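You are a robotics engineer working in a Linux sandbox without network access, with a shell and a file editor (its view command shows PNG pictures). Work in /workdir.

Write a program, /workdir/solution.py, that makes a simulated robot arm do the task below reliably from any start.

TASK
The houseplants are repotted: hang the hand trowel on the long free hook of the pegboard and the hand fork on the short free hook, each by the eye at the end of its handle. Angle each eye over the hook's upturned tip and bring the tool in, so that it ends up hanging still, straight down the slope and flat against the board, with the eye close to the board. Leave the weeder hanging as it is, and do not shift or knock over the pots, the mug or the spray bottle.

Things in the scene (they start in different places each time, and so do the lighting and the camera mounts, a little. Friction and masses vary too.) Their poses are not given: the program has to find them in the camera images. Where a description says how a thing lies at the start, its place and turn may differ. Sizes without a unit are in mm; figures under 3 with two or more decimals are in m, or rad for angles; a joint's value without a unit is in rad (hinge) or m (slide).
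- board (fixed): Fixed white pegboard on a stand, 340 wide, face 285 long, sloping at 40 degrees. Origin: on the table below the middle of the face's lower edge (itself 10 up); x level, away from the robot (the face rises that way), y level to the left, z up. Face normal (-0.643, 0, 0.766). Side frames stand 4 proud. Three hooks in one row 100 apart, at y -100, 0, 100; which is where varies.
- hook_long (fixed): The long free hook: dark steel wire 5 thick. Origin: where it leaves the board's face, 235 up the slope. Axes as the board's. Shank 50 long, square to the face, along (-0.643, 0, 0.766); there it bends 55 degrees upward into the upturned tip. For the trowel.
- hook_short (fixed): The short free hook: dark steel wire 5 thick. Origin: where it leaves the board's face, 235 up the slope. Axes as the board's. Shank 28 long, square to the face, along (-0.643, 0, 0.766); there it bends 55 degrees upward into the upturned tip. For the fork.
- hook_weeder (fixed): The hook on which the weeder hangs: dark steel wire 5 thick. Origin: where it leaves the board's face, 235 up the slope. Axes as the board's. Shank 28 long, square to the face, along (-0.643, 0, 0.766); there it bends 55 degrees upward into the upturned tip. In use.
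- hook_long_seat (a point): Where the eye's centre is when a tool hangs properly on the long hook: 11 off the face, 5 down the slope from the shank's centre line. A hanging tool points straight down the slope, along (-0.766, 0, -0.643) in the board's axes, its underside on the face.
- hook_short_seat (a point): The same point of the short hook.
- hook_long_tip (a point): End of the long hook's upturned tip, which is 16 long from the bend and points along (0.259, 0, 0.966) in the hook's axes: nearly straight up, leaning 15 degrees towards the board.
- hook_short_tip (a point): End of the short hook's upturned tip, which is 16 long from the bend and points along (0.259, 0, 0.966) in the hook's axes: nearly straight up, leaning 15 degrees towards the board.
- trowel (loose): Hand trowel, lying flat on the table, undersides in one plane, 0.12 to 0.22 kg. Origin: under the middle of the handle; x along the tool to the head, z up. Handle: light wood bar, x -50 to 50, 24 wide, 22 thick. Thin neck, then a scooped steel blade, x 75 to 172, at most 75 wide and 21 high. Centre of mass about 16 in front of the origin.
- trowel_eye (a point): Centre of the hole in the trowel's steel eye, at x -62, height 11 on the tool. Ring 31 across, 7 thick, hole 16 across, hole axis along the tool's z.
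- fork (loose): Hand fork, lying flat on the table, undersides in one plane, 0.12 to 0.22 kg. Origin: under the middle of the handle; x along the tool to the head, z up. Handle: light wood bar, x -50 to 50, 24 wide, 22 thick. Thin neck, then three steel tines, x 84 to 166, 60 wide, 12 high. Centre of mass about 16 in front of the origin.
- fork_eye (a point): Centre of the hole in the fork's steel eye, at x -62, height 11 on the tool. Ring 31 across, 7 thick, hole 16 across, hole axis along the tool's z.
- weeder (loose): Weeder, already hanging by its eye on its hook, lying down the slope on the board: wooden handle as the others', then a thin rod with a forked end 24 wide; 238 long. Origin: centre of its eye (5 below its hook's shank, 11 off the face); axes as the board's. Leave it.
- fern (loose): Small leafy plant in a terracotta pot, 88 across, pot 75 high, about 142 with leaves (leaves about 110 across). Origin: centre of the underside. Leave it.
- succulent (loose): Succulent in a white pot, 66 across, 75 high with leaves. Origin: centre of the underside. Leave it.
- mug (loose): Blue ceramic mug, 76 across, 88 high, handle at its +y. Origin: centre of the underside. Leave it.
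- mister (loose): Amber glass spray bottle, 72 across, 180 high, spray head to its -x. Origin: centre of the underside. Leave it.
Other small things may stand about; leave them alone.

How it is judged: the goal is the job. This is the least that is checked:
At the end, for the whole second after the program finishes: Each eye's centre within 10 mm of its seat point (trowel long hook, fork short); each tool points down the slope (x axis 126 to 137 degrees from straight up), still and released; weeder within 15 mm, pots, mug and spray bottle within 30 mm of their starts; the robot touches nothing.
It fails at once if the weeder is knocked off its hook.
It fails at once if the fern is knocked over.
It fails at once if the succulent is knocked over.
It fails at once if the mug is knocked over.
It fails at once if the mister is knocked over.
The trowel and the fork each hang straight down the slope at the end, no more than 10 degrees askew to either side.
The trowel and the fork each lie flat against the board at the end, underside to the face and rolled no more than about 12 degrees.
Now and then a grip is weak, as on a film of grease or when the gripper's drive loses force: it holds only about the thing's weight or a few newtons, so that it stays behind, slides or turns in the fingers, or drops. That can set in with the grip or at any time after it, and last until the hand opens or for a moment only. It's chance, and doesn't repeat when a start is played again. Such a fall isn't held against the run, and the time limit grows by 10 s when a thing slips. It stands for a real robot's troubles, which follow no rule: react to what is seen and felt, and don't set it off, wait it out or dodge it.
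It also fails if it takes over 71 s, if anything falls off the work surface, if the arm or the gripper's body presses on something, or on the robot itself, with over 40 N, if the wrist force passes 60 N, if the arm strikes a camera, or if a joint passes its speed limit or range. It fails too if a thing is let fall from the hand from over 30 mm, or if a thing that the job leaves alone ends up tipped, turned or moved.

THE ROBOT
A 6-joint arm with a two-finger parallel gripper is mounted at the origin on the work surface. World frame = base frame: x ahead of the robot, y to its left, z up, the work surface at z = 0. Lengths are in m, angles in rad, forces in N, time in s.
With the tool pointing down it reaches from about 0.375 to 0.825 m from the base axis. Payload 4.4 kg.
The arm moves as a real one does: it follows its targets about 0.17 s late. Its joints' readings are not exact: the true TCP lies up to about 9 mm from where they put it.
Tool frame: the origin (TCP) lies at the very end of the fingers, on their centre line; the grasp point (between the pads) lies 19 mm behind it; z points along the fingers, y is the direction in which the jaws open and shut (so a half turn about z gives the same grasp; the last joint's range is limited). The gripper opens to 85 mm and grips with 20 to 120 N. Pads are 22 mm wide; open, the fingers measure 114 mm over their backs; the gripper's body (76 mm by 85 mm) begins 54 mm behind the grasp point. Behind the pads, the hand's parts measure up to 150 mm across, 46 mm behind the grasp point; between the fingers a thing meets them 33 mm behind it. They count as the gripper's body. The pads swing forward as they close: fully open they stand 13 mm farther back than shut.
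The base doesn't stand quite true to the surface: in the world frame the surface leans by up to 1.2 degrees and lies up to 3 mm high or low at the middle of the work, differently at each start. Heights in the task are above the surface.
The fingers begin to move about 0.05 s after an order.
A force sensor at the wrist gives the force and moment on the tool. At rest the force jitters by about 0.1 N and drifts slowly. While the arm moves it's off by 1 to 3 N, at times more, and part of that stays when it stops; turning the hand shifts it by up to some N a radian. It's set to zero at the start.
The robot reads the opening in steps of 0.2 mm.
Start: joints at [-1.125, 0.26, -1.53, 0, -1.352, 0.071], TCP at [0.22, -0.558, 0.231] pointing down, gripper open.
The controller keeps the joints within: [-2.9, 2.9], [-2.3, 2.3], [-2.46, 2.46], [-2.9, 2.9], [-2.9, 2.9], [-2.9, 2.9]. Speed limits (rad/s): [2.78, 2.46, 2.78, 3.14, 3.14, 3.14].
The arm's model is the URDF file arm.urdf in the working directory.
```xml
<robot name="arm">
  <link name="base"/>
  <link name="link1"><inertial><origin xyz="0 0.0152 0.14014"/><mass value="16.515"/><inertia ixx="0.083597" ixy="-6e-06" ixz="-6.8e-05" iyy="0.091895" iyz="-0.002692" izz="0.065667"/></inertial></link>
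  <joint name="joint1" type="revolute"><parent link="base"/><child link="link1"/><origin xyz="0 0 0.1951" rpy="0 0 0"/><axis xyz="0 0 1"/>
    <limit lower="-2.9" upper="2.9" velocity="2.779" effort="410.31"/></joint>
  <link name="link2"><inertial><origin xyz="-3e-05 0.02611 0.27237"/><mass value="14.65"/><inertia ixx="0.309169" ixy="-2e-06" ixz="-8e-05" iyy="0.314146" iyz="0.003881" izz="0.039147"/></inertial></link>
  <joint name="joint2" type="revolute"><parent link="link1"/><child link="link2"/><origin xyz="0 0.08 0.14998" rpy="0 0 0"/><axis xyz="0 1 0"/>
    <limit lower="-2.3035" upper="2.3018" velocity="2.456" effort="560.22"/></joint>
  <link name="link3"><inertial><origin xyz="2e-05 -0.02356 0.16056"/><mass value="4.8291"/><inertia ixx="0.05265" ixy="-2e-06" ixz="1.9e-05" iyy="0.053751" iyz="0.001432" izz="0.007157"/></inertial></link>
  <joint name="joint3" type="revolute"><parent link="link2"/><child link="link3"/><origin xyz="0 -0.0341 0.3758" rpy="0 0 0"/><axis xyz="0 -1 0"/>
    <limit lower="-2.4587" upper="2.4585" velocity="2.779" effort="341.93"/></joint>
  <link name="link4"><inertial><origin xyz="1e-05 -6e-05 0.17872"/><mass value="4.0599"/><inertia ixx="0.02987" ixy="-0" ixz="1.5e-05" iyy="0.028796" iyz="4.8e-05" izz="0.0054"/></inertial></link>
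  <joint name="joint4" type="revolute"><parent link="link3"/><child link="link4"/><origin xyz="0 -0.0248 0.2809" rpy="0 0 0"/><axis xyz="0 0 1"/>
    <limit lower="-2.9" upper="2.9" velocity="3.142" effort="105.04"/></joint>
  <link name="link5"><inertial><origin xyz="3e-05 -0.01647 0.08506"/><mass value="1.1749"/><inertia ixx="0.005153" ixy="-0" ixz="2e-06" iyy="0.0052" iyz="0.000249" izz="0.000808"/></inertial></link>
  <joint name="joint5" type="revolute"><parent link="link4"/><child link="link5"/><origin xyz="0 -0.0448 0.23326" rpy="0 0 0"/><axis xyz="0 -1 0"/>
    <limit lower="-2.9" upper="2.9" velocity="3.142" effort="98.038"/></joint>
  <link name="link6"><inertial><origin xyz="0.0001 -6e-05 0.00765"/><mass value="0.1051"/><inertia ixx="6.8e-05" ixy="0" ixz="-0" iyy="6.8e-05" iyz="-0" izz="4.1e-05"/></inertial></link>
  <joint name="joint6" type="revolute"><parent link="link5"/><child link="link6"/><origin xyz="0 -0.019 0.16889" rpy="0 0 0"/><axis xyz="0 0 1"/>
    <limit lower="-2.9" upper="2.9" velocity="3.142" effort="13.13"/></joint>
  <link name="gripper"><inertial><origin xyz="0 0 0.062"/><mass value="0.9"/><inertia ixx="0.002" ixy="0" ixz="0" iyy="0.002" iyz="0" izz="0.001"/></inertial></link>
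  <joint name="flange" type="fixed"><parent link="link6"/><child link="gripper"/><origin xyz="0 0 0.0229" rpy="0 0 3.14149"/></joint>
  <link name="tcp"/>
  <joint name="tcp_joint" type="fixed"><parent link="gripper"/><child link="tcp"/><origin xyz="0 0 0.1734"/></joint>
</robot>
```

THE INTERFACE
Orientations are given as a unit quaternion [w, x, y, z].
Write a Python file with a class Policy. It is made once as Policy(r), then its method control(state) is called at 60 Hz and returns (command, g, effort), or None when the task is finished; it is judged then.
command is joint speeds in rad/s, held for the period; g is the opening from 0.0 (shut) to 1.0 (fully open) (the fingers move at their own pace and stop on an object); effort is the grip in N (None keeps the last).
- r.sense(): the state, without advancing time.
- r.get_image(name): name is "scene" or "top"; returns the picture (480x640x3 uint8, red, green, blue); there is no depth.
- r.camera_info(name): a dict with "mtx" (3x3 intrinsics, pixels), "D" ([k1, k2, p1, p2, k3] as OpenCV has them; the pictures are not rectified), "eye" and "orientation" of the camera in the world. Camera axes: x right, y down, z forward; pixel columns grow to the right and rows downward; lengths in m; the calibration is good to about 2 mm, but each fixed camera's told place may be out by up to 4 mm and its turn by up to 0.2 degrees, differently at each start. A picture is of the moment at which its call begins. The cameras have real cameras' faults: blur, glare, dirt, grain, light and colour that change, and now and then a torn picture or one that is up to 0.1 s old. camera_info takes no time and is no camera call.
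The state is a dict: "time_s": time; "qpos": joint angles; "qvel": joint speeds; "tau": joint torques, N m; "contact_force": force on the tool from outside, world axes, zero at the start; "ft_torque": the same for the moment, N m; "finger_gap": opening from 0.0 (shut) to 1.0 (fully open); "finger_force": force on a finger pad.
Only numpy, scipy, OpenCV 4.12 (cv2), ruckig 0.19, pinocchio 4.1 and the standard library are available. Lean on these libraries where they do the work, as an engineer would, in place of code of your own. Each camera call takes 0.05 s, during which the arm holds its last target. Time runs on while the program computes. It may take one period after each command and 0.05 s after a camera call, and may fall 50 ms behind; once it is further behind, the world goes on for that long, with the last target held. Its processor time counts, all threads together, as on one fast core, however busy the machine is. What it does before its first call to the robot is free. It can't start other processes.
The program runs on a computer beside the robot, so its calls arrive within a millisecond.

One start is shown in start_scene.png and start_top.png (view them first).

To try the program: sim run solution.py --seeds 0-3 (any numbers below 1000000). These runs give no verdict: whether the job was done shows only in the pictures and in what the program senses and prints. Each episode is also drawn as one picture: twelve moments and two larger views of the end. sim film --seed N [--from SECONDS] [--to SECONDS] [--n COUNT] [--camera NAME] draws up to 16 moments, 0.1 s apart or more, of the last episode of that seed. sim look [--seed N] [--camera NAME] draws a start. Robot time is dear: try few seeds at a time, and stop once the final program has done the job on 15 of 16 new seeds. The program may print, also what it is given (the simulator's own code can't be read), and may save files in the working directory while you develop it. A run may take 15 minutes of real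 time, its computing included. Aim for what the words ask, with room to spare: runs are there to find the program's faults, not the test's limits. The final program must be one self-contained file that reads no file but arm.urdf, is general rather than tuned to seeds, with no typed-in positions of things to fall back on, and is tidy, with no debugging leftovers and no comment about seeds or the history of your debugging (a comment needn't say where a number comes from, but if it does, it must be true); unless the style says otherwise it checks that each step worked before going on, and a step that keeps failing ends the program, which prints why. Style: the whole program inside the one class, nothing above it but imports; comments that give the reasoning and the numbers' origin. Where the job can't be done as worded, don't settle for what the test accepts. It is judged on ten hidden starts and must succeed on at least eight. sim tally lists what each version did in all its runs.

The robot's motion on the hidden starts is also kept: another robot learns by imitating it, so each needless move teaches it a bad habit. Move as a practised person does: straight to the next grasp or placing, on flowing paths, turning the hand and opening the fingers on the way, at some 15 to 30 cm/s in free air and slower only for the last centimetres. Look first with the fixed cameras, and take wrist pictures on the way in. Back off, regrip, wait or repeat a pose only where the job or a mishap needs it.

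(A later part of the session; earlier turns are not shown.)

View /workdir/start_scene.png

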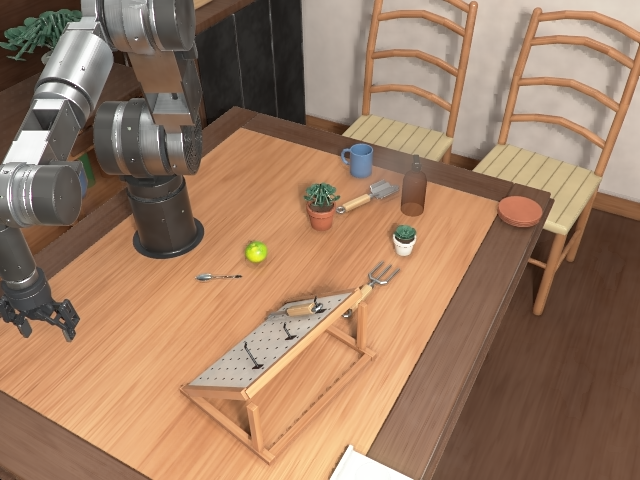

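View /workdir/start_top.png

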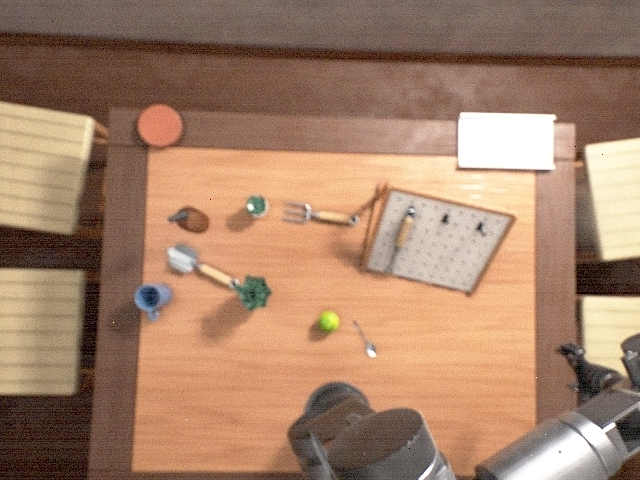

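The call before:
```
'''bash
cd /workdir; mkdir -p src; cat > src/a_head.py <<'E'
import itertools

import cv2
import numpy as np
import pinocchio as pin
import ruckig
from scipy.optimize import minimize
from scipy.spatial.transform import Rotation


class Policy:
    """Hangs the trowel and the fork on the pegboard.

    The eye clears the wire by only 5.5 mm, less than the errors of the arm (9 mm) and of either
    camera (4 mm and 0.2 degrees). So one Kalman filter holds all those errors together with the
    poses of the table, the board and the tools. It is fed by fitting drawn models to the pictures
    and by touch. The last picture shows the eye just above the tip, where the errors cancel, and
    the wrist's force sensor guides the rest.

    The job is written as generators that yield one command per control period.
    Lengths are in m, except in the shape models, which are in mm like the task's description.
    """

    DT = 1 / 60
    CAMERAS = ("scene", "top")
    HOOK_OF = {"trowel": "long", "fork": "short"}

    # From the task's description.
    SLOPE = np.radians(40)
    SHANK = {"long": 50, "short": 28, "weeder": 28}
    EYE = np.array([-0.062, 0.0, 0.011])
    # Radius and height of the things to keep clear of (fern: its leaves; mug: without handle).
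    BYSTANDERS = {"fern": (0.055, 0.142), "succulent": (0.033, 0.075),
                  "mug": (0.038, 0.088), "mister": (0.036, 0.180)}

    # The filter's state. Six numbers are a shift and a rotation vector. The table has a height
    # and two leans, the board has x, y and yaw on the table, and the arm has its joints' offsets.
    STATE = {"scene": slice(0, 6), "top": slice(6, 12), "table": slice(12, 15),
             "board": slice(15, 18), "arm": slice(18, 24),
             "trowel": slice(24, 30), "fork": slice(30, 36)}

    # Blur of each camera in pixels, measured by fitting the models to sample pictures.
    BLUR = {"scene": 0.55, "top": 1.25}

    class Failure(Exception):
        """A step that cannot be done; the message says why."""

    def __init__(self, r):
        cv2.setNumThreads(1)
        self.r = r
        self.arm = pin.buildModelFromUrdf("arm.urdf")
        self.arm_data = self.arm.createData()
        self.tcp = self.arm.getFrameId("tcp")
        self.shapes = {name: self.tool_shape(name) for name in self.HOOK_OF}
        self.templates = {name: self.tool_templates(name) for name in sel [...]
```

```text
    board top ex [0.794 0.251] chi 104.2 step [-22.286 -10.599  20.882  20.401 -44.919  25.174] sd [0.597 0.292 0.857 2.803 1.843 1.722] 
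    board scene ex [0.054 0.031] chi 5.0 step [ 3.064 -1.032  6.826 -3.125 -1.34  -0.205] sd [2.191 2.198 1.156 3.877 3.387 3.5  ] 
FAIL the pegboard's picture does not match its model
0 t 0.81 {'long': 0, 'short': 100, 'weeder': -100} [ 0.    -0.007 -0.032] table [ 11.972  41.96  -33.214] cams [ 0.     0.     0.     0.     0.     0.     0.172  0.582 11.959  0.167 -0.738  0.038]
    board top ex [0.799 0.576] chi 3.5 step [-0.222  0.779  1.515 -6.511 15.571 -6.497] sd [0.434 0.289 0.878 2.46  1.61  1.191] 
    board scene ex [0.895 0.795] chi 47.3 step [  8.194   1.289  -4.373  -7.652 -20.435  -1.682] sd [0.637 0.158 0.16  0.62  0.727 1.36 ] 
    trowel top ex [0.752 0.633] chi 0.2 step [-0.778  1.739 -0.526  0.082 -0.094 -2.891] sd [0.532 0.419 1.537 4.065 3.978 4.705] 0.91585815
    trowel scene ex [0.808 0.492] chi 12.5 step [ 2.231 -1.89   3.253 -3.16  -1.849  2.154] sd [0.969 0.438 0.919 3.907 3.142 3.467] 0.91585815
    fork top ex [0.73  0.654] chi 1.5 step [  4.508   0.537   1.17   -1.118  -0.233 -50.991] sd [0.595 0.485 1.575 3.973 3.966 4.069] 0.612751
    fork scene ex [0.799 0.482] chi 10.5 step [ 2.061 -1.969  1.425 -0.86  -3.392 -3.598] sd [0.879 0.594 0.793 3.764 3.318 3.503] 0.612751
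1 t 1.27 {'long': 0, 'short': 100, 'weeder': -100} [ 0.    -0.218 -0.222] table [-0.184 -7.101 14.653] cams [ 0.895 -3.331 -1.643 -2.408  0.578  0.543  1.384  0.431  3.407 -1.993 -3.169 -0.06 ]
    board top ex [0.876 0.559] chi 3.1 step [ 4.372  0.804 -4.025 -6.586  3.975 -4.074] sd [0.34  0.245 0.904 2.41  2.039 1.056] 
    board scene ex [0.806 0.617] chi 8.6 step [ 4.524  2.84   6.819  1.761 -6.771 -1.035] sd [0.928 0.221 0.267 0.908 0.826 1.728] 
    trowel top ex [0.775 0.246] chi 0.4 step [-1.324  1.76   0.069 -0.245  1.9    5.549] sd [0.669 0.614 1.63  4.101 3.606 6.202] 0.9218025
    trowel scene ex [0.778 0.236] chi 9.2 step [ 1.322  0.826  4.2    0.316 -5.159 -2.285] sd [1.207 0.787 1.013 4.033 3.253 5.555] 0.9218025
    fork top ex [0.806 0.699] chi 0.3 step [ 0.278 -0.351  0.566  0.775  0.371 18.974] sd [0.429 0.397 1.147 4.021 3.981 3.526] 0.776535
    fork scene ex [0.87  0.301] chi 11.0 step [-0.782  1.772  2.132  2.593 -2.204 -1.971] sd [0.721 0.51  0.797 3.791 3.176 2.784] 0.776535
2 t 1.29 {'long': 0, 'short': -100, 'weeder': 100} [ 0.    -0.061 -0.155] table [-0.522 -3.555 10.188] cams [ 2.099  2.302  0.596 -2.48   0.592 -0.237  0.049  1.923 -2.792 -1.192 -0.917  0.668]
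    board top ex [0.889 0.697] chi 7.0 step [ 3.83   0.79   2.815 -7.408 24.107 -9.229] sd [0.559 0.224 0.988 1.616 1.693 0.988] 
    board scene ex [0.873 0.819] chi 8.1 step [ 3.074  0.19  -3.834 -2.455 -7.251  2.768] sd [0.885 0.336 0.176 0.666 0.636 1.533] 
    trowel top ex [0.738 0.639] chi 0.5 step [  1.004   4.809   0.004   0.14   -0.654 -23.434] sd [0.541 0.382 1.415 4.023 3.786 5.368] 0.8795171
    trowel scene ex [0.864 0.603] chi 2.0 step [-0.52   0.133  1.701  0.179  2.763  3.083] sd [1.115 0.342 0.945 3.943 3.387 3.765] 0.8795171
    fork top ex [0.763 0.657] chi 0.4 step [  0.108   0.625   0.348   0.002  -0.209 -32.205] sd [0.597 0.392 1.141 3.967 3.922 3.87 ] 0.68379676
    fork scene ex [0.781 0.315] chi 7.2 step [ 1.381 -1.285  0.829 -0.357 -3.256 -5.392] sd [0.884 0.623 0.843 3.881 3.569 3.923] 0.68379676
3 t 1.24 {'long': -100, 'short': 100, 'weeder': 0} [ 0.    -0.251 -0.342] table [ -1.715 -20.349   6.009] cams [-0.442 -1.799 -1.062 -0.327  0.272 -0.003  0.28  -0.368  0.354 -1.091 -0.83  -0.387]
    board top ex [0.862 0.656] chi 5.2 step [ 1.313 -3.84  -3.219  5.908  6.554  5.444] sd [0.451 0.169 1.088 2.69  2.473 1.199] 
    board scene ex [0.719 0.588] chi 4.9 step [-1.392  5.955  3.566  1.374 -2.43   1.634] sd [1.367 0.2   0.249 1.387 1.602 2.718] 
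    trowel top ex [0.788 0.245] chi 0.5 step [  0.342   2.305   0.143  -0.5    -0.79  -34.318] sd [0.471 0.495 1.285 4.273 4.053 5.021] 0.9016096
    trowel scene ex [0.8   0.284] chi 10.2 step [ 2.434  1.841  2.274  0.064 -4.844  5.517] sd [1.15  0.365 1.058 4.187 2.918 3.074] 0.9016096
    fork top ex [0.636 0.462] chi 0.8 step [ -1.34    3.295  -1.091   0.654   1.265 -15.493] sd [0.814 0.436 1.477 4.176 4.037 4.884] 0.6606773
    fork scene ex [0.654 0.328] chi 10.0 step [-0.875  2.395  2.568  1.22  -0.991 -0.233] sd [0.987 1.033 1.025 4.068 3.478 4.453] 0.6606773
4 t 1.16 {'long': -100, 'short': 100, 'weeder': 0} [ 0.    -0.264 -0.387] table [-1.817  4.746 -5.07 ] cams [ 2.109  1.666  1.819 -1.922  2.115  0.982  1.295  0.99  -4.408 -0.676 -0.535 -1.231]
    board top ex [0.849 0.659] chi 4.6 step [  1.678   1.783  -4.124 -11.798   9.334  -9.328] sd [0.383 0.148 0.81  2.701 1.97  1.158] 
    board scene ex [0.823 0.574] chi 8.9 step [  3.522   0.682   2.642   1.009 -10.702  -0.639] sd [1.433 0.193 0.197 1.023 0.953 2.374] 
    trowel top ex [0.755 0.541] chi 0.7 step [  0.628   4.775   0.407  -0.3    -0.428 -30.247] sd [0.485 0.373 1.048 4.052 4.172 4.712] 0.90511304
    trowel scene ex [0.839 0.373] chi 15.1 step [  1.687   1.936   2.486   2.565   2.314 -11.286] sd [0.472 0.978 0.984 3.819 3.101 3.511] 0.90511304
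    fork top ex [0.775 0.711] chi 0.7 step [-0.263 -2.614  0.607  0.806 -0.115 38.048] sd [0.619 0.374 1.341 3.994 4.055 3.357] 0.7310735
    fork scene ex [0.803 0.511] chi 9.5 step [ 0.494  1.553  2.648  1.308 -3.988  1.339] sd [0.552 1.149 0.936 3.73  3.16  3.867] 0.7310735
5 t 1.19 {'long': 100, 'short': 0, 'weeder': -100} [ 0.    -0.133 -0.292] table [ -1.267 -11.601  12.249] cams [ 0.699  0.76   0.023 -2.447 -0.028 -0.071 -0.037  0.543 -1.932 -1.054 -1.656  0.565]
    board top ex [0.825 0.569] chi 0.9 step [-1.667 -0.491  3.148  2.373  6.149  3.137] sd [0.479 0.217 0.78  2.484 1.381 1.313] 
    board scene ex [0.807 0.348] chi 12.0 step [  0.901  -1.101  -2.614  -1.54  -10.889  -1.377] sd [1.708 0.505 0.334 1.149 1.028 2.639] 
    trowel top ex [0.484 0.096] chi 0.6 step [  0.174   2.887   0.441   0.085   2.061 -31.897] sd [ 0.77   1.825  1.812  4.064  4.135 16.281] 0.8678791
    trowel scene ex [0.351 0.002] chi 5.2 step [-2.389  0.889  1.794 -0.058  0.08  -4.793] sd [ 1.215  1.283  1.345  4.003  4.079 10.804] 0.8678791
    fork top ex [0.712 0.322] chi 0.7 step [-0.537 -0.144 -1.169  0.349  2.593 -7.105] sd [0.772 0.368 1.581 4.137 3.885 4.652] 0.6958561
    fork scene ex [0.359 0.56 ] chi 3.4 step [ 1.401 -0.298  1.994 -1.182 -2.189  1.616] sd [1.571 0.5   1.358 4.134 3.682 4.222] 0.6958561
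6 t 1.22 {'long': 0, 'short': 100, 'weeder': -100} [ 0.    -0.102 -0.216] table [ 0.387  1.587 -0.628] cams [-0.751 -1.724  0.21  -1.132 -0.121 -0.061  0.789 -1.015  1.626 -0.812 -1.438 -0.155]
    board top ex [0.903 0.632] chi 27.0 step [ -4.688   2.893   5.287 -18.556  -4.578 -16.319] sd [0.446 0.225 0.867 2.171 1.368 1.04 ] 
    board scene ex [0.051 0.036] chi 6.9 step [ 3.381  3.032  7.674  0.145 -0.212  0.38 ] sd [2.573 1.305 0.99  3.47  3.286 3.286] 
FAIL the pegboard's picture does not match its model
7 t 0.83 {'long': 0, 'short': -100, 'weeder': 100} [ 0.    -0.099 -0.228] table [ 6.25  -5.246 21.719] cams [ 0.     0.     0.     0.     0.     0.     0.023  0.359  6.24  -0.339  0.173 -0.013]
    board top ex [0.909 0.745] chi 0.7 step [ 1.428 -0.848  4.092  3.261 -0.521 -2.827] sd [0.349 0.166 0.67  2.066 1.463 1.07 ] 
    board scene ex [0.825 0.781] chi 9.4 step [-3.714  2.218 -5.112 -3.163 -3.003  5.662] sd [0.639 0.454 0.28  0.708 0.677 1.465] 
    trowel top ex [0.8   0.629] chi 0.1 step [ 0.307 -0.136  0.002 -0.197  0.239 17.207] sd [0.495 0.312 1.2   3.974 3.973 4.166] 0.92921144
    trowel scene ex [0.836 0.439] chi 3.3 step [ 0.673  0.493  0.11   0.17   4.64  -6.292] sd [0.64  0.776 0.776 3.85  3.085 3.78 ] 0.92921144
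    fork top ex [0.817 0.762] chi 0.4 step [-1.674 -3.761 -0.243 -0.898 -0.69   7.285] sd [0.45  0.409 1.263 3.912 3.857 2.925] 0.7625611
    fork scene ex [0.78  0.521] chi 0.2 step [ 0.504  0.087  0.197  0.213 -0.653 -0.135] sd [0.773 0.996 0.806 3.745 3.247 3.784] 0.7625611
8 t 1.17 {'long': -100, 'short': 0, 'weeder': 100} [ 0.    -0.424 -0.427] table [ 0.694  3.044 -1.832] cams [-1.623 -1.535  1.249  0.478  0.16   0.125  1.076 -2.434  1.261  0.361  0.306 -0.918]
    board top ex [0.727 0.299] chi 10.5 step [ -8.889  -3.298   3.549  12.79  -22.453   4.993] sd [0.854 0.563 1.437 2.769 2.475 1.852] 
    board scene ex [0.805 0.647] chi 14.2 step [ 6.53   4.144  2.333 -7.566  7.318  1.593] sd [1.098 0.489 0.337 0.842 0.777 1.857] 
    trowel top ex [0.789 0.708] chi 0.7 step [-0.475 -1.225  1.653  2.302  0.912  4.813] sd [0.516 0.522 1.853 4.071 4.067 4.299] 0.92125976
    trowel scene ex [0.836 0.455] chi 18.2 step [-0.993  4.169  4.631  2.85   1.683  0.291] sd [1.179 0.549 1.012 3.854 3.465 3.661] 0.92125976
    fork top ex [0.805 0.699] chi 1.3 step [-0.668 -4.351 -1.185 -0.793  0.113 34.166] sd [0.541 0.365 1.242 4.004 3.972 3.556] 0.7401372
    fork scene ex [0.81  0.305] chi 7.2 step [ 1.073  1.735  1.215  0.184 -2.441  1.086] sd [0.52  0.948 0.897 3.776 3.113 3.476] 0.7401372
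9 t 1.21 {'long': -100, 'short': 0, 'weeder': 100} [ 0.    -0.159 -0.203] table [ 3.133 18.187 -0.493] cams [ 3.071  0.268 -0.53  -0.783  0.09   0.891  0.951  3.129  3.046  0.08  -1.051  0.78 ]
    board top ex [0.872 0.637] chi 5.2 step [ 3.716  2.304 -5.779 -4.036  2.056  0.529] sd [0.431 0.195 1.061 2.201 1.67  1.135] 
    board scene ex [0.84  0.751] chi 16.3 step [  0.927  -4.91   -1.545   4.18  -12.422  -1.946] sd [0.936 0.197 0.208 0.77  0.802 1.637] 
    trowel top ex [0.806 0.686] chi 0.7 step [ -1.142   3.796   0.31   -1.235  -1.205 -33.128] sd [0.517 0.586 1.775 3.983 3.982 4.622] 0.91293126
    trowel scene ex [0.791 0.57 ] chi 13.6 step [-1.31  -1.99   4.935 -4.519  0.196 -1.961] sd [0.608 1.244 0.972 3.8   3.767 5.072] 0.91293126
    fork top ex [0.8   0.634] chi 0.4 step [ 1.278  0.93   0.716  0.327 -0.497 -2.755] sd [0.585 0.318 1.311 4.056 3.933 3.452] 0.79494715
    fork scene ex [0.904 0.435] chi 4.7 step [-1.269  1.487  0.704  0.848 -1.316 -0.501] sd [0.917 0.277 0.861 3.921 3.157 2.321] 0.79494715
10 t 1.22 {'long': 0, 'short': 100, 'weeder': -100} [ 0.    -0.213 -0.343] table [-2.979  4.681  9.09 ] cams [-1.746 -0.199  0.424 -2.066 -1.351 -0.669 -0.546 -1.489 -3.067 -0.508 -1.857  0.714]
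    board top ex [0.716 0.387] chi 14.6 step [-4.072 -1.449 12.648 -0.208 37.134 -2.445] sd [0.489 0.309 1.059 4.529 2.511 1.899] 
    board scene ex [0.307 0.192] chi 33.4 step [  2.413   5.337  -7.105  -2.133 -19.951   0.207] sd [2.036 0.366 0.389 2.371 2.36  3.319] 
FAIL the pegboard's picture does not match its model
11 t 0.73 {'long': 100, 'short': -100, 'weeder': 0} [ 0.    -0.03  -0.211] table [  1.622 -22.558 -27.474] cams [ 0.     0.     0.     0.     0.     0.     0.055  0.183  1.612 -0.433 -0.418  0.039]
    board top ex [0.8   0.422] chi 21.5 step [-9.441 -2.695 10.946 13.754 -0.837  9.811] sd [0.605 0.238 1.082 2.968 2.123 1.612] 
    board scene ex [0.064 0.029] chi 6.1 step [ 3.118 -1.869  7.575  0.982 -0.499  0.019] sd [2.45  2.214 1.202 4.032 3.722 3.534] 
FAIL the pegboard's picture does not match its model
12 t 0.77 {'long': -100, 'short': 100, 'weeder': 0} [ 0.    -0.024 -0.072] table [  6.001   3.005 -16.243] cams [ 0.     0.     0.     0.     0.     0.    -0.125  0.436  5.983 -0.234 -0.439  0.024]
    board top ex [0.88  0.676] chi 0.8 step [-1.696 -4.164  0.829  0.212 -2.448 -0.542] sd [0.447 0.202 0.909 2.037 2.174 1.029] 
    board scene ex [0.84  0.734] chi 15.1 step [  0.625   7.15   -0.388  -0.211 -12.353   2.571] sd [0.944 0.393 0.28  0.702 0.838 1.63 ] 
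    trowel top ex [0.796 0.741] chi 0.6 step [ 0.767  0.88   0.644 -0.662 -1.419 32.081] sd [0.517 0.331 1.384 4.074 3.722 4.455] 0.8090774
    trowel scene ex [0.764 0.387] chi 2.1 step [ 0.596 -0.226  1.664  0.795 -3.089  0.733] sd [1.061 0.578 0.933 3.98  3.053 4.026] 0.8090774
    fork top ex [0.791 0.717] chi 1.4 step [-4.142 -3.303 -0.918  1.004 -1.389 38.598] sd [0.467 0.359 1.16  3.969 3.738 3.354] 0.68178445
    fork scene ex [0.797 0.406] chi 8.2 step [-0.505 -2.031  1.316 -0.74  -2.146  0.384] sd [0.613 0.771 0.89  3.831 3.161 3.299] 0.68178445
13 t 1.26 {'long': -100, 'short': 0, 'weeder': 100} [ 0.    -0.234 -0.352] table [ 1.077 10.166  3.684] cams [ 1.288 -0.916  1.961 -0.958  1.307 -0.245  2.871 -0.039  0.506 -1.079  0.224 -0.183]
    board top ex [0.924 0.783] chi 13.6 step [-5.633 -1.668 12.433  8.451 16.809  3.134] sd [0.282 0.163 0.596 1.854 1.63  0.902] 
    board scene ex [0.863 0.792] chi 20.7 step [-3.515  4.039 -4.292 -8.068 -9.491 -0.471] sd [1.049 0.481 0.289 0.729 0.658 1.801] 
    trowel top ex [0.809 0.721] chi 0.2 step [ 2.039  0.328 -0.132  1.08   0.126  7.158] sd [0.557 0.417 1.321 3.951 3.788 4.009] 0.9344334
    trowel scene ex [0.803 0.429] chi 14.1 step [ 1.514  1.081  4.332  2.335 -5.542  3.035] sd [0.714 1.163 0.925 3.799 3.343 4.443] 0.9344334
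    fork top ex [0.807 0.749] chi 0.2 step [ 1.51   0.084  0.301 -0.534 -0.411  8.663] sd [0.513 0.4   0.985 3.997 3.774 3.754] 0.7133412
    fork scene ex [0.443 0.051] chi 3.0 step [ 1.329 -0.57   0.625 -0.303 -1.598 -0.568] sd [1.143 0.639 0.992 3.962 3.702 4.51 ] 0.7133412
14 t 1.19 {'long': 0, 'short': 100, 'weeder': -100} [ 0.    -0.384 -0.652] table [ 5.013 -8.402 -5.229] cams [-0.084 -2.392  3.135 -1.547 -0.044  0.899  3.495 -1.66   4.937 -0.343 -1.636 -0.454]
    board top ex [0.885 0.696] chi 1.1 step [  2.429   2.783  -1.909  -3.682   0.583 -11.997] sd [0.363 0.205 0.741 2.381 1.543 1.008] 
    board scene ex [0.87  0.838] chi 15.7 step [ 3.033  2.902 -8.001 -3.623 -6.166 -4.085] sd [0.892 0.27  0.222 0.627 0.601 1.498] 
    trowel top ex [0.774 0.566] chi 0.7 step [-0.542 -1.029  0.623 -1.453 -0.791 42.664] sd [0.468 0.59  1.606 3.983 4.021 4.681] 0.92218715
    trowel scene ex [0.835 0.33 ] chi 31.5 step [-3.197 -3.83   6.422 -5.044 -2.21  -4.251] sd [0.633 0.969 0.825 3.757 3.281 4.427] 0.92218715
    fork top ex [0.867 0.722] chi 1.2 step [ -4.694   3.548  -0.483  -0.381  -0.853 -40.531] sd [0.382 0.321 1.083 3.963 3.909 2.832] 0.72815096
    fork scene ex [0.872 0.286] chi 6.3 step [ 0.388 -1.761  1.168  0.17  -1.683  0.144] sd [0.72  0.437 0.778 3.764 2.718 2.185] 0.72815096
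15 t 1.23 {'long': 0, 'short': -100, 'weeder': 100} [ 0.    -0.096 -0.368] table [-0.945 -1.797 18.569] cams [ 0.755 -3.917  0.549 -0.802 -1.711 -0.02   2.683 -0.39   1.779 -0.183 -1.84   1.838]
    board top ex [0.805 0.405] chi 5.9 step [  0.61    1.16    5.295 -13.716  18.682  -7.618] sd [0.461 0.311 1.614 3.877 2.897 1.382] 
    board scene ex [0.573 0.569] chi 5.5 step [ 1.769  1.566 -3.777 -7.669  2.152 -3.041] sd [1.363 0.181 0.326 1.726 1.629 2.47 ] 
    trowel top ex [0.803 0.37 ] chi 0.9 step [-2.538 -0.837  1.427 -1.17   0.731 35.502] sd [0.621 0.604 1.85  4.188 4.216 4.804] 0.8934469
    trowel scene ex [0.679 0.14 ] chi 13.9 step [-3.899  0.076  5.437 -3.77   3.662 -1.174] sd [0.866 1.496 1.169 3.964 3.866 5.265] 0.8934469
    fork top ex [0.869 0.67 ] chi 0.5 step [ 1.721 -3.164 -0.239 -0.752 -0.522 31.165] sd [0.471 0.296 1.337 3.915 4.293 2.961] 0.7644535
    fork scene ex [0.878 0.445] chi 17.3 step [-2.021 -2.66   1.307  0.104 -5.105 -5.043] sd [0.537 0.877 0.941 3.497 3.007 2.996] 0.7644535
16 t 1.17 {'long': -100, 'short': 0, 'weeder': 100} [ 0.    -0.143 -0.341] table [  1.093 -26.343   2.645] cams [ 0.692 -0.423  0.047 -0.413 -1.535  0.331  1.023  0.593  1.337  0.39  -0.753  1.369]
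    board top ex [0.778 0.583] chi 10.8 step [-6.526 -0.353 11.63  13.857  7.331  6.193] sd [0.455 0.295 0.949 2.242 1.756 1.175] 
    board scene ex [0.839 0.721] chi 10.1 step [-1.998 -2.614 -7.595 -5.139 -3.972 -0.039] sd [0.944 0.38  0.245 0.838 0.888 1.738] 
    trowel top ex [0.836 0.633] chi 2.2 step [-0.104 -2.25  -2.253  0.992 -2.471 21.605] sd [0.495 0.303 1.296 3.985 4.026 4.083] 0.9175015
    trowel scene ex [0.773 0.096] chi 15.7 step [-2.148 -2.425  3.427 -3.444  0.223 -2.677] sd [0.54  1.065 0.992 3.827 3.764 4.665] 0.9175015
    fork top ex [0.808 0.658] chi 0.6 step [ -3.345   1.262  -0.094  -0.524  -0.342 -34.481] sd [0.53  0.487 1.421 3.934 4.034 3.528] 0.7684757
    fork scene ex [0.716 0.205] chi 12.6 step [ 0.1   -1.869  3.028 -2.413 -2.548 -0.694] sd [0.654 1.068 0.89  3.779 3.503 4.181] 0.7684757
17 t 1.23 {'long': -100, 'short': 100, 'weeder': 0} [ 0.    -0.305 -0.659] table [ 2.509  1.989 -9.693] cams [-1.641 -2.182  0.934 -1.559 -1.146  1.168  1.161 -1.996  3.763  0.29  -2.687 -0.268]
    board top ex [0.933 0.73 ] chi 6.1 step [ -2.23    1.558   4.462 -10.595   5.829  -9.375] sd [0.382 0.132 0.615 1.794 1.222 0.972] 
    board scene ex [0.76  0.651] chi 9.0 step [ 0.766  4.062 -7.654  1.651  2.703  4.715] sd [0.673 0.657 0.431 0.728 0.682 1.212] 
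    trowel top ex [0.8   0.623] chi 0.5 step [ 1.395 -1.154  0.632 -0.383 -0.747 17.411] sd [0.508 0.352 1.149 4.043 3.974 4.513] 0.92825824
    trowel scene ex [0.868 0.427] chi 5.4 step [ 0.585 -1.714  1.452 -1.749  1.37   4.067] sd [0.519 1.021 0.895 3.847 3.504 4.738] 0.92825824
    fork top ex [0.831 0.734] chi 0.3 step [ -1.606   1.531  -0.565  -0.009  -0.797 -18.392] sd [0.467 0.37  1.217 3.863 3.869 3.014] 0.775988
    fork scene ex [0.84  0.324] chi 8.8 step [ 0.287 -1.61   2.187 -2.173 -1.533 -0.649] sd [0.737 0.99  0.872 3.742 3.155 3.617] 0.775988
18 t 1.20 {'long': 0, 'short': 100, 'weeder': -100} [ 0.    -0.074 -0.389] table [ 1.123 -3.475 14.797] cams [-0.851 -3.245 -0.491  0.907 -0.013  0.617  1.282 -1.351  3.976  0.166 -0.257 -0.73 ]
    board top ex [0.806 0.604] chi 21.7 step [  7.767  -0.582  -9.245 -18.029  13.318 -12.958] sd [0.342 0.186 1.056 2.827 2.903 1.219] 
    board scene ex [0.481 0.039] chi 10.9 step [-1.072  0.792  6.145  6.916 -8.586  2.346] sd [1.583 0.577 0.323 2.071 2.032 3.096] 
    trowel top ex [0.801 0.504] chi 1.3 step [ 0.292 -2.007  0.961 -0.972  0.024 50.702] sd [0.503 0.391 1.266 4.249 4.386 4.672] 0.9166135
    trowel scene ex [0.723 0.405] chi 17.0 step [ 5.026 -1.569  2.268 -3.261  1.942  5.67 ] sd [0.545 1.246 1.16  3.939 3.687 4.443] 0.9166135
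    fork top ex [0.833 0.57 ] chi 1.6 step [ -2.489   3.325   1.05   -1.07    0.706 -52.725] sd [0.436 0.457 1.239 4.089 4.261 3.896] 0.71971226
    fork scene ex [0.711 0.192] chi 6.4 step [ 2.214 -0.73   1.198 -2.194 -3.783 -0.857] sd [0.76  1.125 0.918 3.798 3.616 4.408] 0.71971226
19 t 1.14 {'long': -100, 'short': 100, 'weeder': 0} [ 0.    -0.101 -0.338] table [ -3.176 -16.759   7.708] cams [-0.037  2.979  1.409 -2.479  1.981  0.276 -0.626 -0.038 -6.391 -1.593 -0.307 -1.722]
    board top ex [0.875 0.681] chi 8.7 step [-2.832 -0.968  9.985 11.546 22.988  7.409] sd [0.375 0.205 0.671 2.451 1.758 1.308] 
    board scene ex [0.835 0.814] chi 8.2 step [-2.141  0.901 -4.663 -7.775 -2.888 -2.255] sd [0.959 0.288 0.17  0.698 0.758 1.799] 
    trowel top ex [0.797 0.711] chi 1.0 step [-0.225 -2.822  1.108 -1.629 -1.987 18.064] sd [0.478 0.316 1.235 4.108 3.906 3.821] 0.912989
    trowel scene ex [0.857 0.569] chi 8.0 step [ 0.895 -3.094  1.247 -1.351 -1.376 -3.855] sd [1.024 0.413 0.828 3.986 2.991 3.4  ] 0.912989
    fork top ex [0.814 0.636] chi 0.9 step [ -3.872   1.924  -0.563  -0.377  -0.32  -34.427] sd [0.478 0.385 1.07  4.094 3.922 3.347] 0.71828777
    fork scene ex [0.855 0.298] chi 5.1 step [ 1.738 -1.019  0.898 -1.428 -0.751  2.287] sd [0.853 0.328 0.888 3.95  3.025 2.252] 0.71828777
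20 t 1.22 {'long': 0, 'short': 100, 'weeder': -100} [ 0.    -0.185 -0.356] table [  2.347 -14.082 -14.076] cams [-0.422 -1.642  1.021 -0.291 -1.009  0.531  1.241 -0.853  3.024  0.28  -1.218  0.368]
    board top ex [0.784 0.639] chi 5.1 step [-2.309 -4.377 -0.067  6.327 14.02   8.704] sd [0.395 0.258 1.062 2.998 2.435 1.337] 
    board scene ex [0.8   0.806] chi 22.3 step [  0.324   4.734   2.406   5.315 -17.469   0.266] sd [0.919 0.147 0.172 0.869 0.822 1.784] 
    trowel top ex [0.811 0.501] chi 0.1 step [-1.216 -0.138  0.177  0.373 -0.225 14.823] sd [0.556 0.376 1.327 4.084 4.147 4.927] 0.91482455
    trowel scene ex [0.812 0.288] chi 5.5 step [-1.59  -1.446  1.492 -3.926  1.354  3.447] sd [0.416 0.844 0.913 3.725 3.325 3.712] 0.91482455
    fork top ex [0.703 0.419] chi 1.0 step [  1.688   3.289  -0.281   0.062  -0.149 -52.066] sd [0.804 0.426 1.412 4.129 4.003 4.658] 0.67061305
    fork scene ex [0.754 0.561] chi 1.4 step [ 0.548 -1.102  0.597  0.09  -1.389  1.139] sd [1.194 0.444 0.953 4.028 3.382 3.63 ] 0.67061305
21 t 1.22 {'long': 100, 'short': 0, 'weeder': -100} [ 0.    -0.282 -0.49 ] table [-1.118  6.645 -9.231] cams [ 1.301  0.692  1.889 -2.07   0.368 -0.826  1.591  0.463 -2.875 -1.226 -0.694  0.883]
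    board top ex [0.84  0.657] chi 5.6 step [ 0.546 -1.879  1.667  9.706 14.092  9.08 ] sd [0.439 0.286 0.86  2.072 1.765 1.207] 
    board scene ex [0.858 0.638] chi 19.1 step [ -2.659   0.125  -0.073   0.006 -14.883   0.317] sd [0.984 0.339 0.187 0.777 0.749 1.815] 
    trowel top ex [0.775 0.533] chi 1.0 step [-3.237 -0.416  1.52  -1.857  0.512 17.373] sd [0.619 0.479 1.634 3.969 4.069 4.653] 0.87013495
    trowel scene ex [0.826 0.632] chi 10.9 step [ 0.626 -2.27   4.141 -3.994  1.273  1.276] sd [0.547 1.046 0.827 3.753 3.572 4.723] 0.87013495
    fork top ex [0.77  0.649] chi 0.1 step [-2.194 -0.519 -0.234 -0.1    0.055  4.131] sd [0.498 0.319 1.165 4.006 3.948 3.187] 0.75744206
    fork scene ex [0.836 0.463] chi 11.7 step [ 1.46   2.752  0.805 -0.225 -1.771  1.882] sd [0.639 0.65  0.761 3.847 3.05  3.079] 0.75744206
22 t 1.25 {'long': 0, 'short': -100, 'weeder': 100} [ 0.    -0.21  -0.402] table [-1.304  0.615 -9.125] cams [-0.961  0.252  1.97  -2.244  0.684 -0.048  0.738 -1.564 -2.666 -1.181 -1.271 -0.779]
    board top ex [0.751 0.58 ] chi 3.1 step [-0.85   0.459  2.915  1.155 17.424 -0.564] sd [0.511 0.28  0.872 2.949 1.911 1.57 ] 
    board scene ex [0.876 0.761] chi 7.5 step [-1.579 -1.965  2.948  1.505 -3.926  7.438] sd [0.924 0.448 0.276 0.722 0.624 1.457] 
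    trowel top ex [0.798 0.546] chi 0.1 step [-0.021  1.356 -0.041  0.29  -0.249 -7.341] sd [0.473 0.439 1.57  4.095 4.027 4.599] 0.9146846
    trowel scene ex [0.877 0.536] chi 1.9 step [-1.239 -0.94   0.965  0.662  2.624  0.953] sd [1.054 0.313 0.868 3.915 3.101 3.137] 0.9146846
    fork top ex [0.817 0.568] chi 0.2 step [ 2.58   0.776 -0.406 -0.52   0.152 -1.017] sd [0.51  0.305 1.203 4.069 3.913 3.092] 0.7492372
    fork scene ex [0.75  0.508] chi 1.9 step [ 1.064  0.083  0.693 -0.488 -1.012 -0.007] sd [1.    0.379 0.879 3.969 3.573 3.113] 0.7492372
23 t 1.20 {'long': 100, 'short': -100, 'weeder': 0} [ 0.    -0.184 -0.348] table [  0.697 -12.949  -6.613] cams [-0.793  1.671  0.401 -1.122  0.886  0.168 -0.853 -0.366 -0.852 -0.747 -0.278 -1.158]
```

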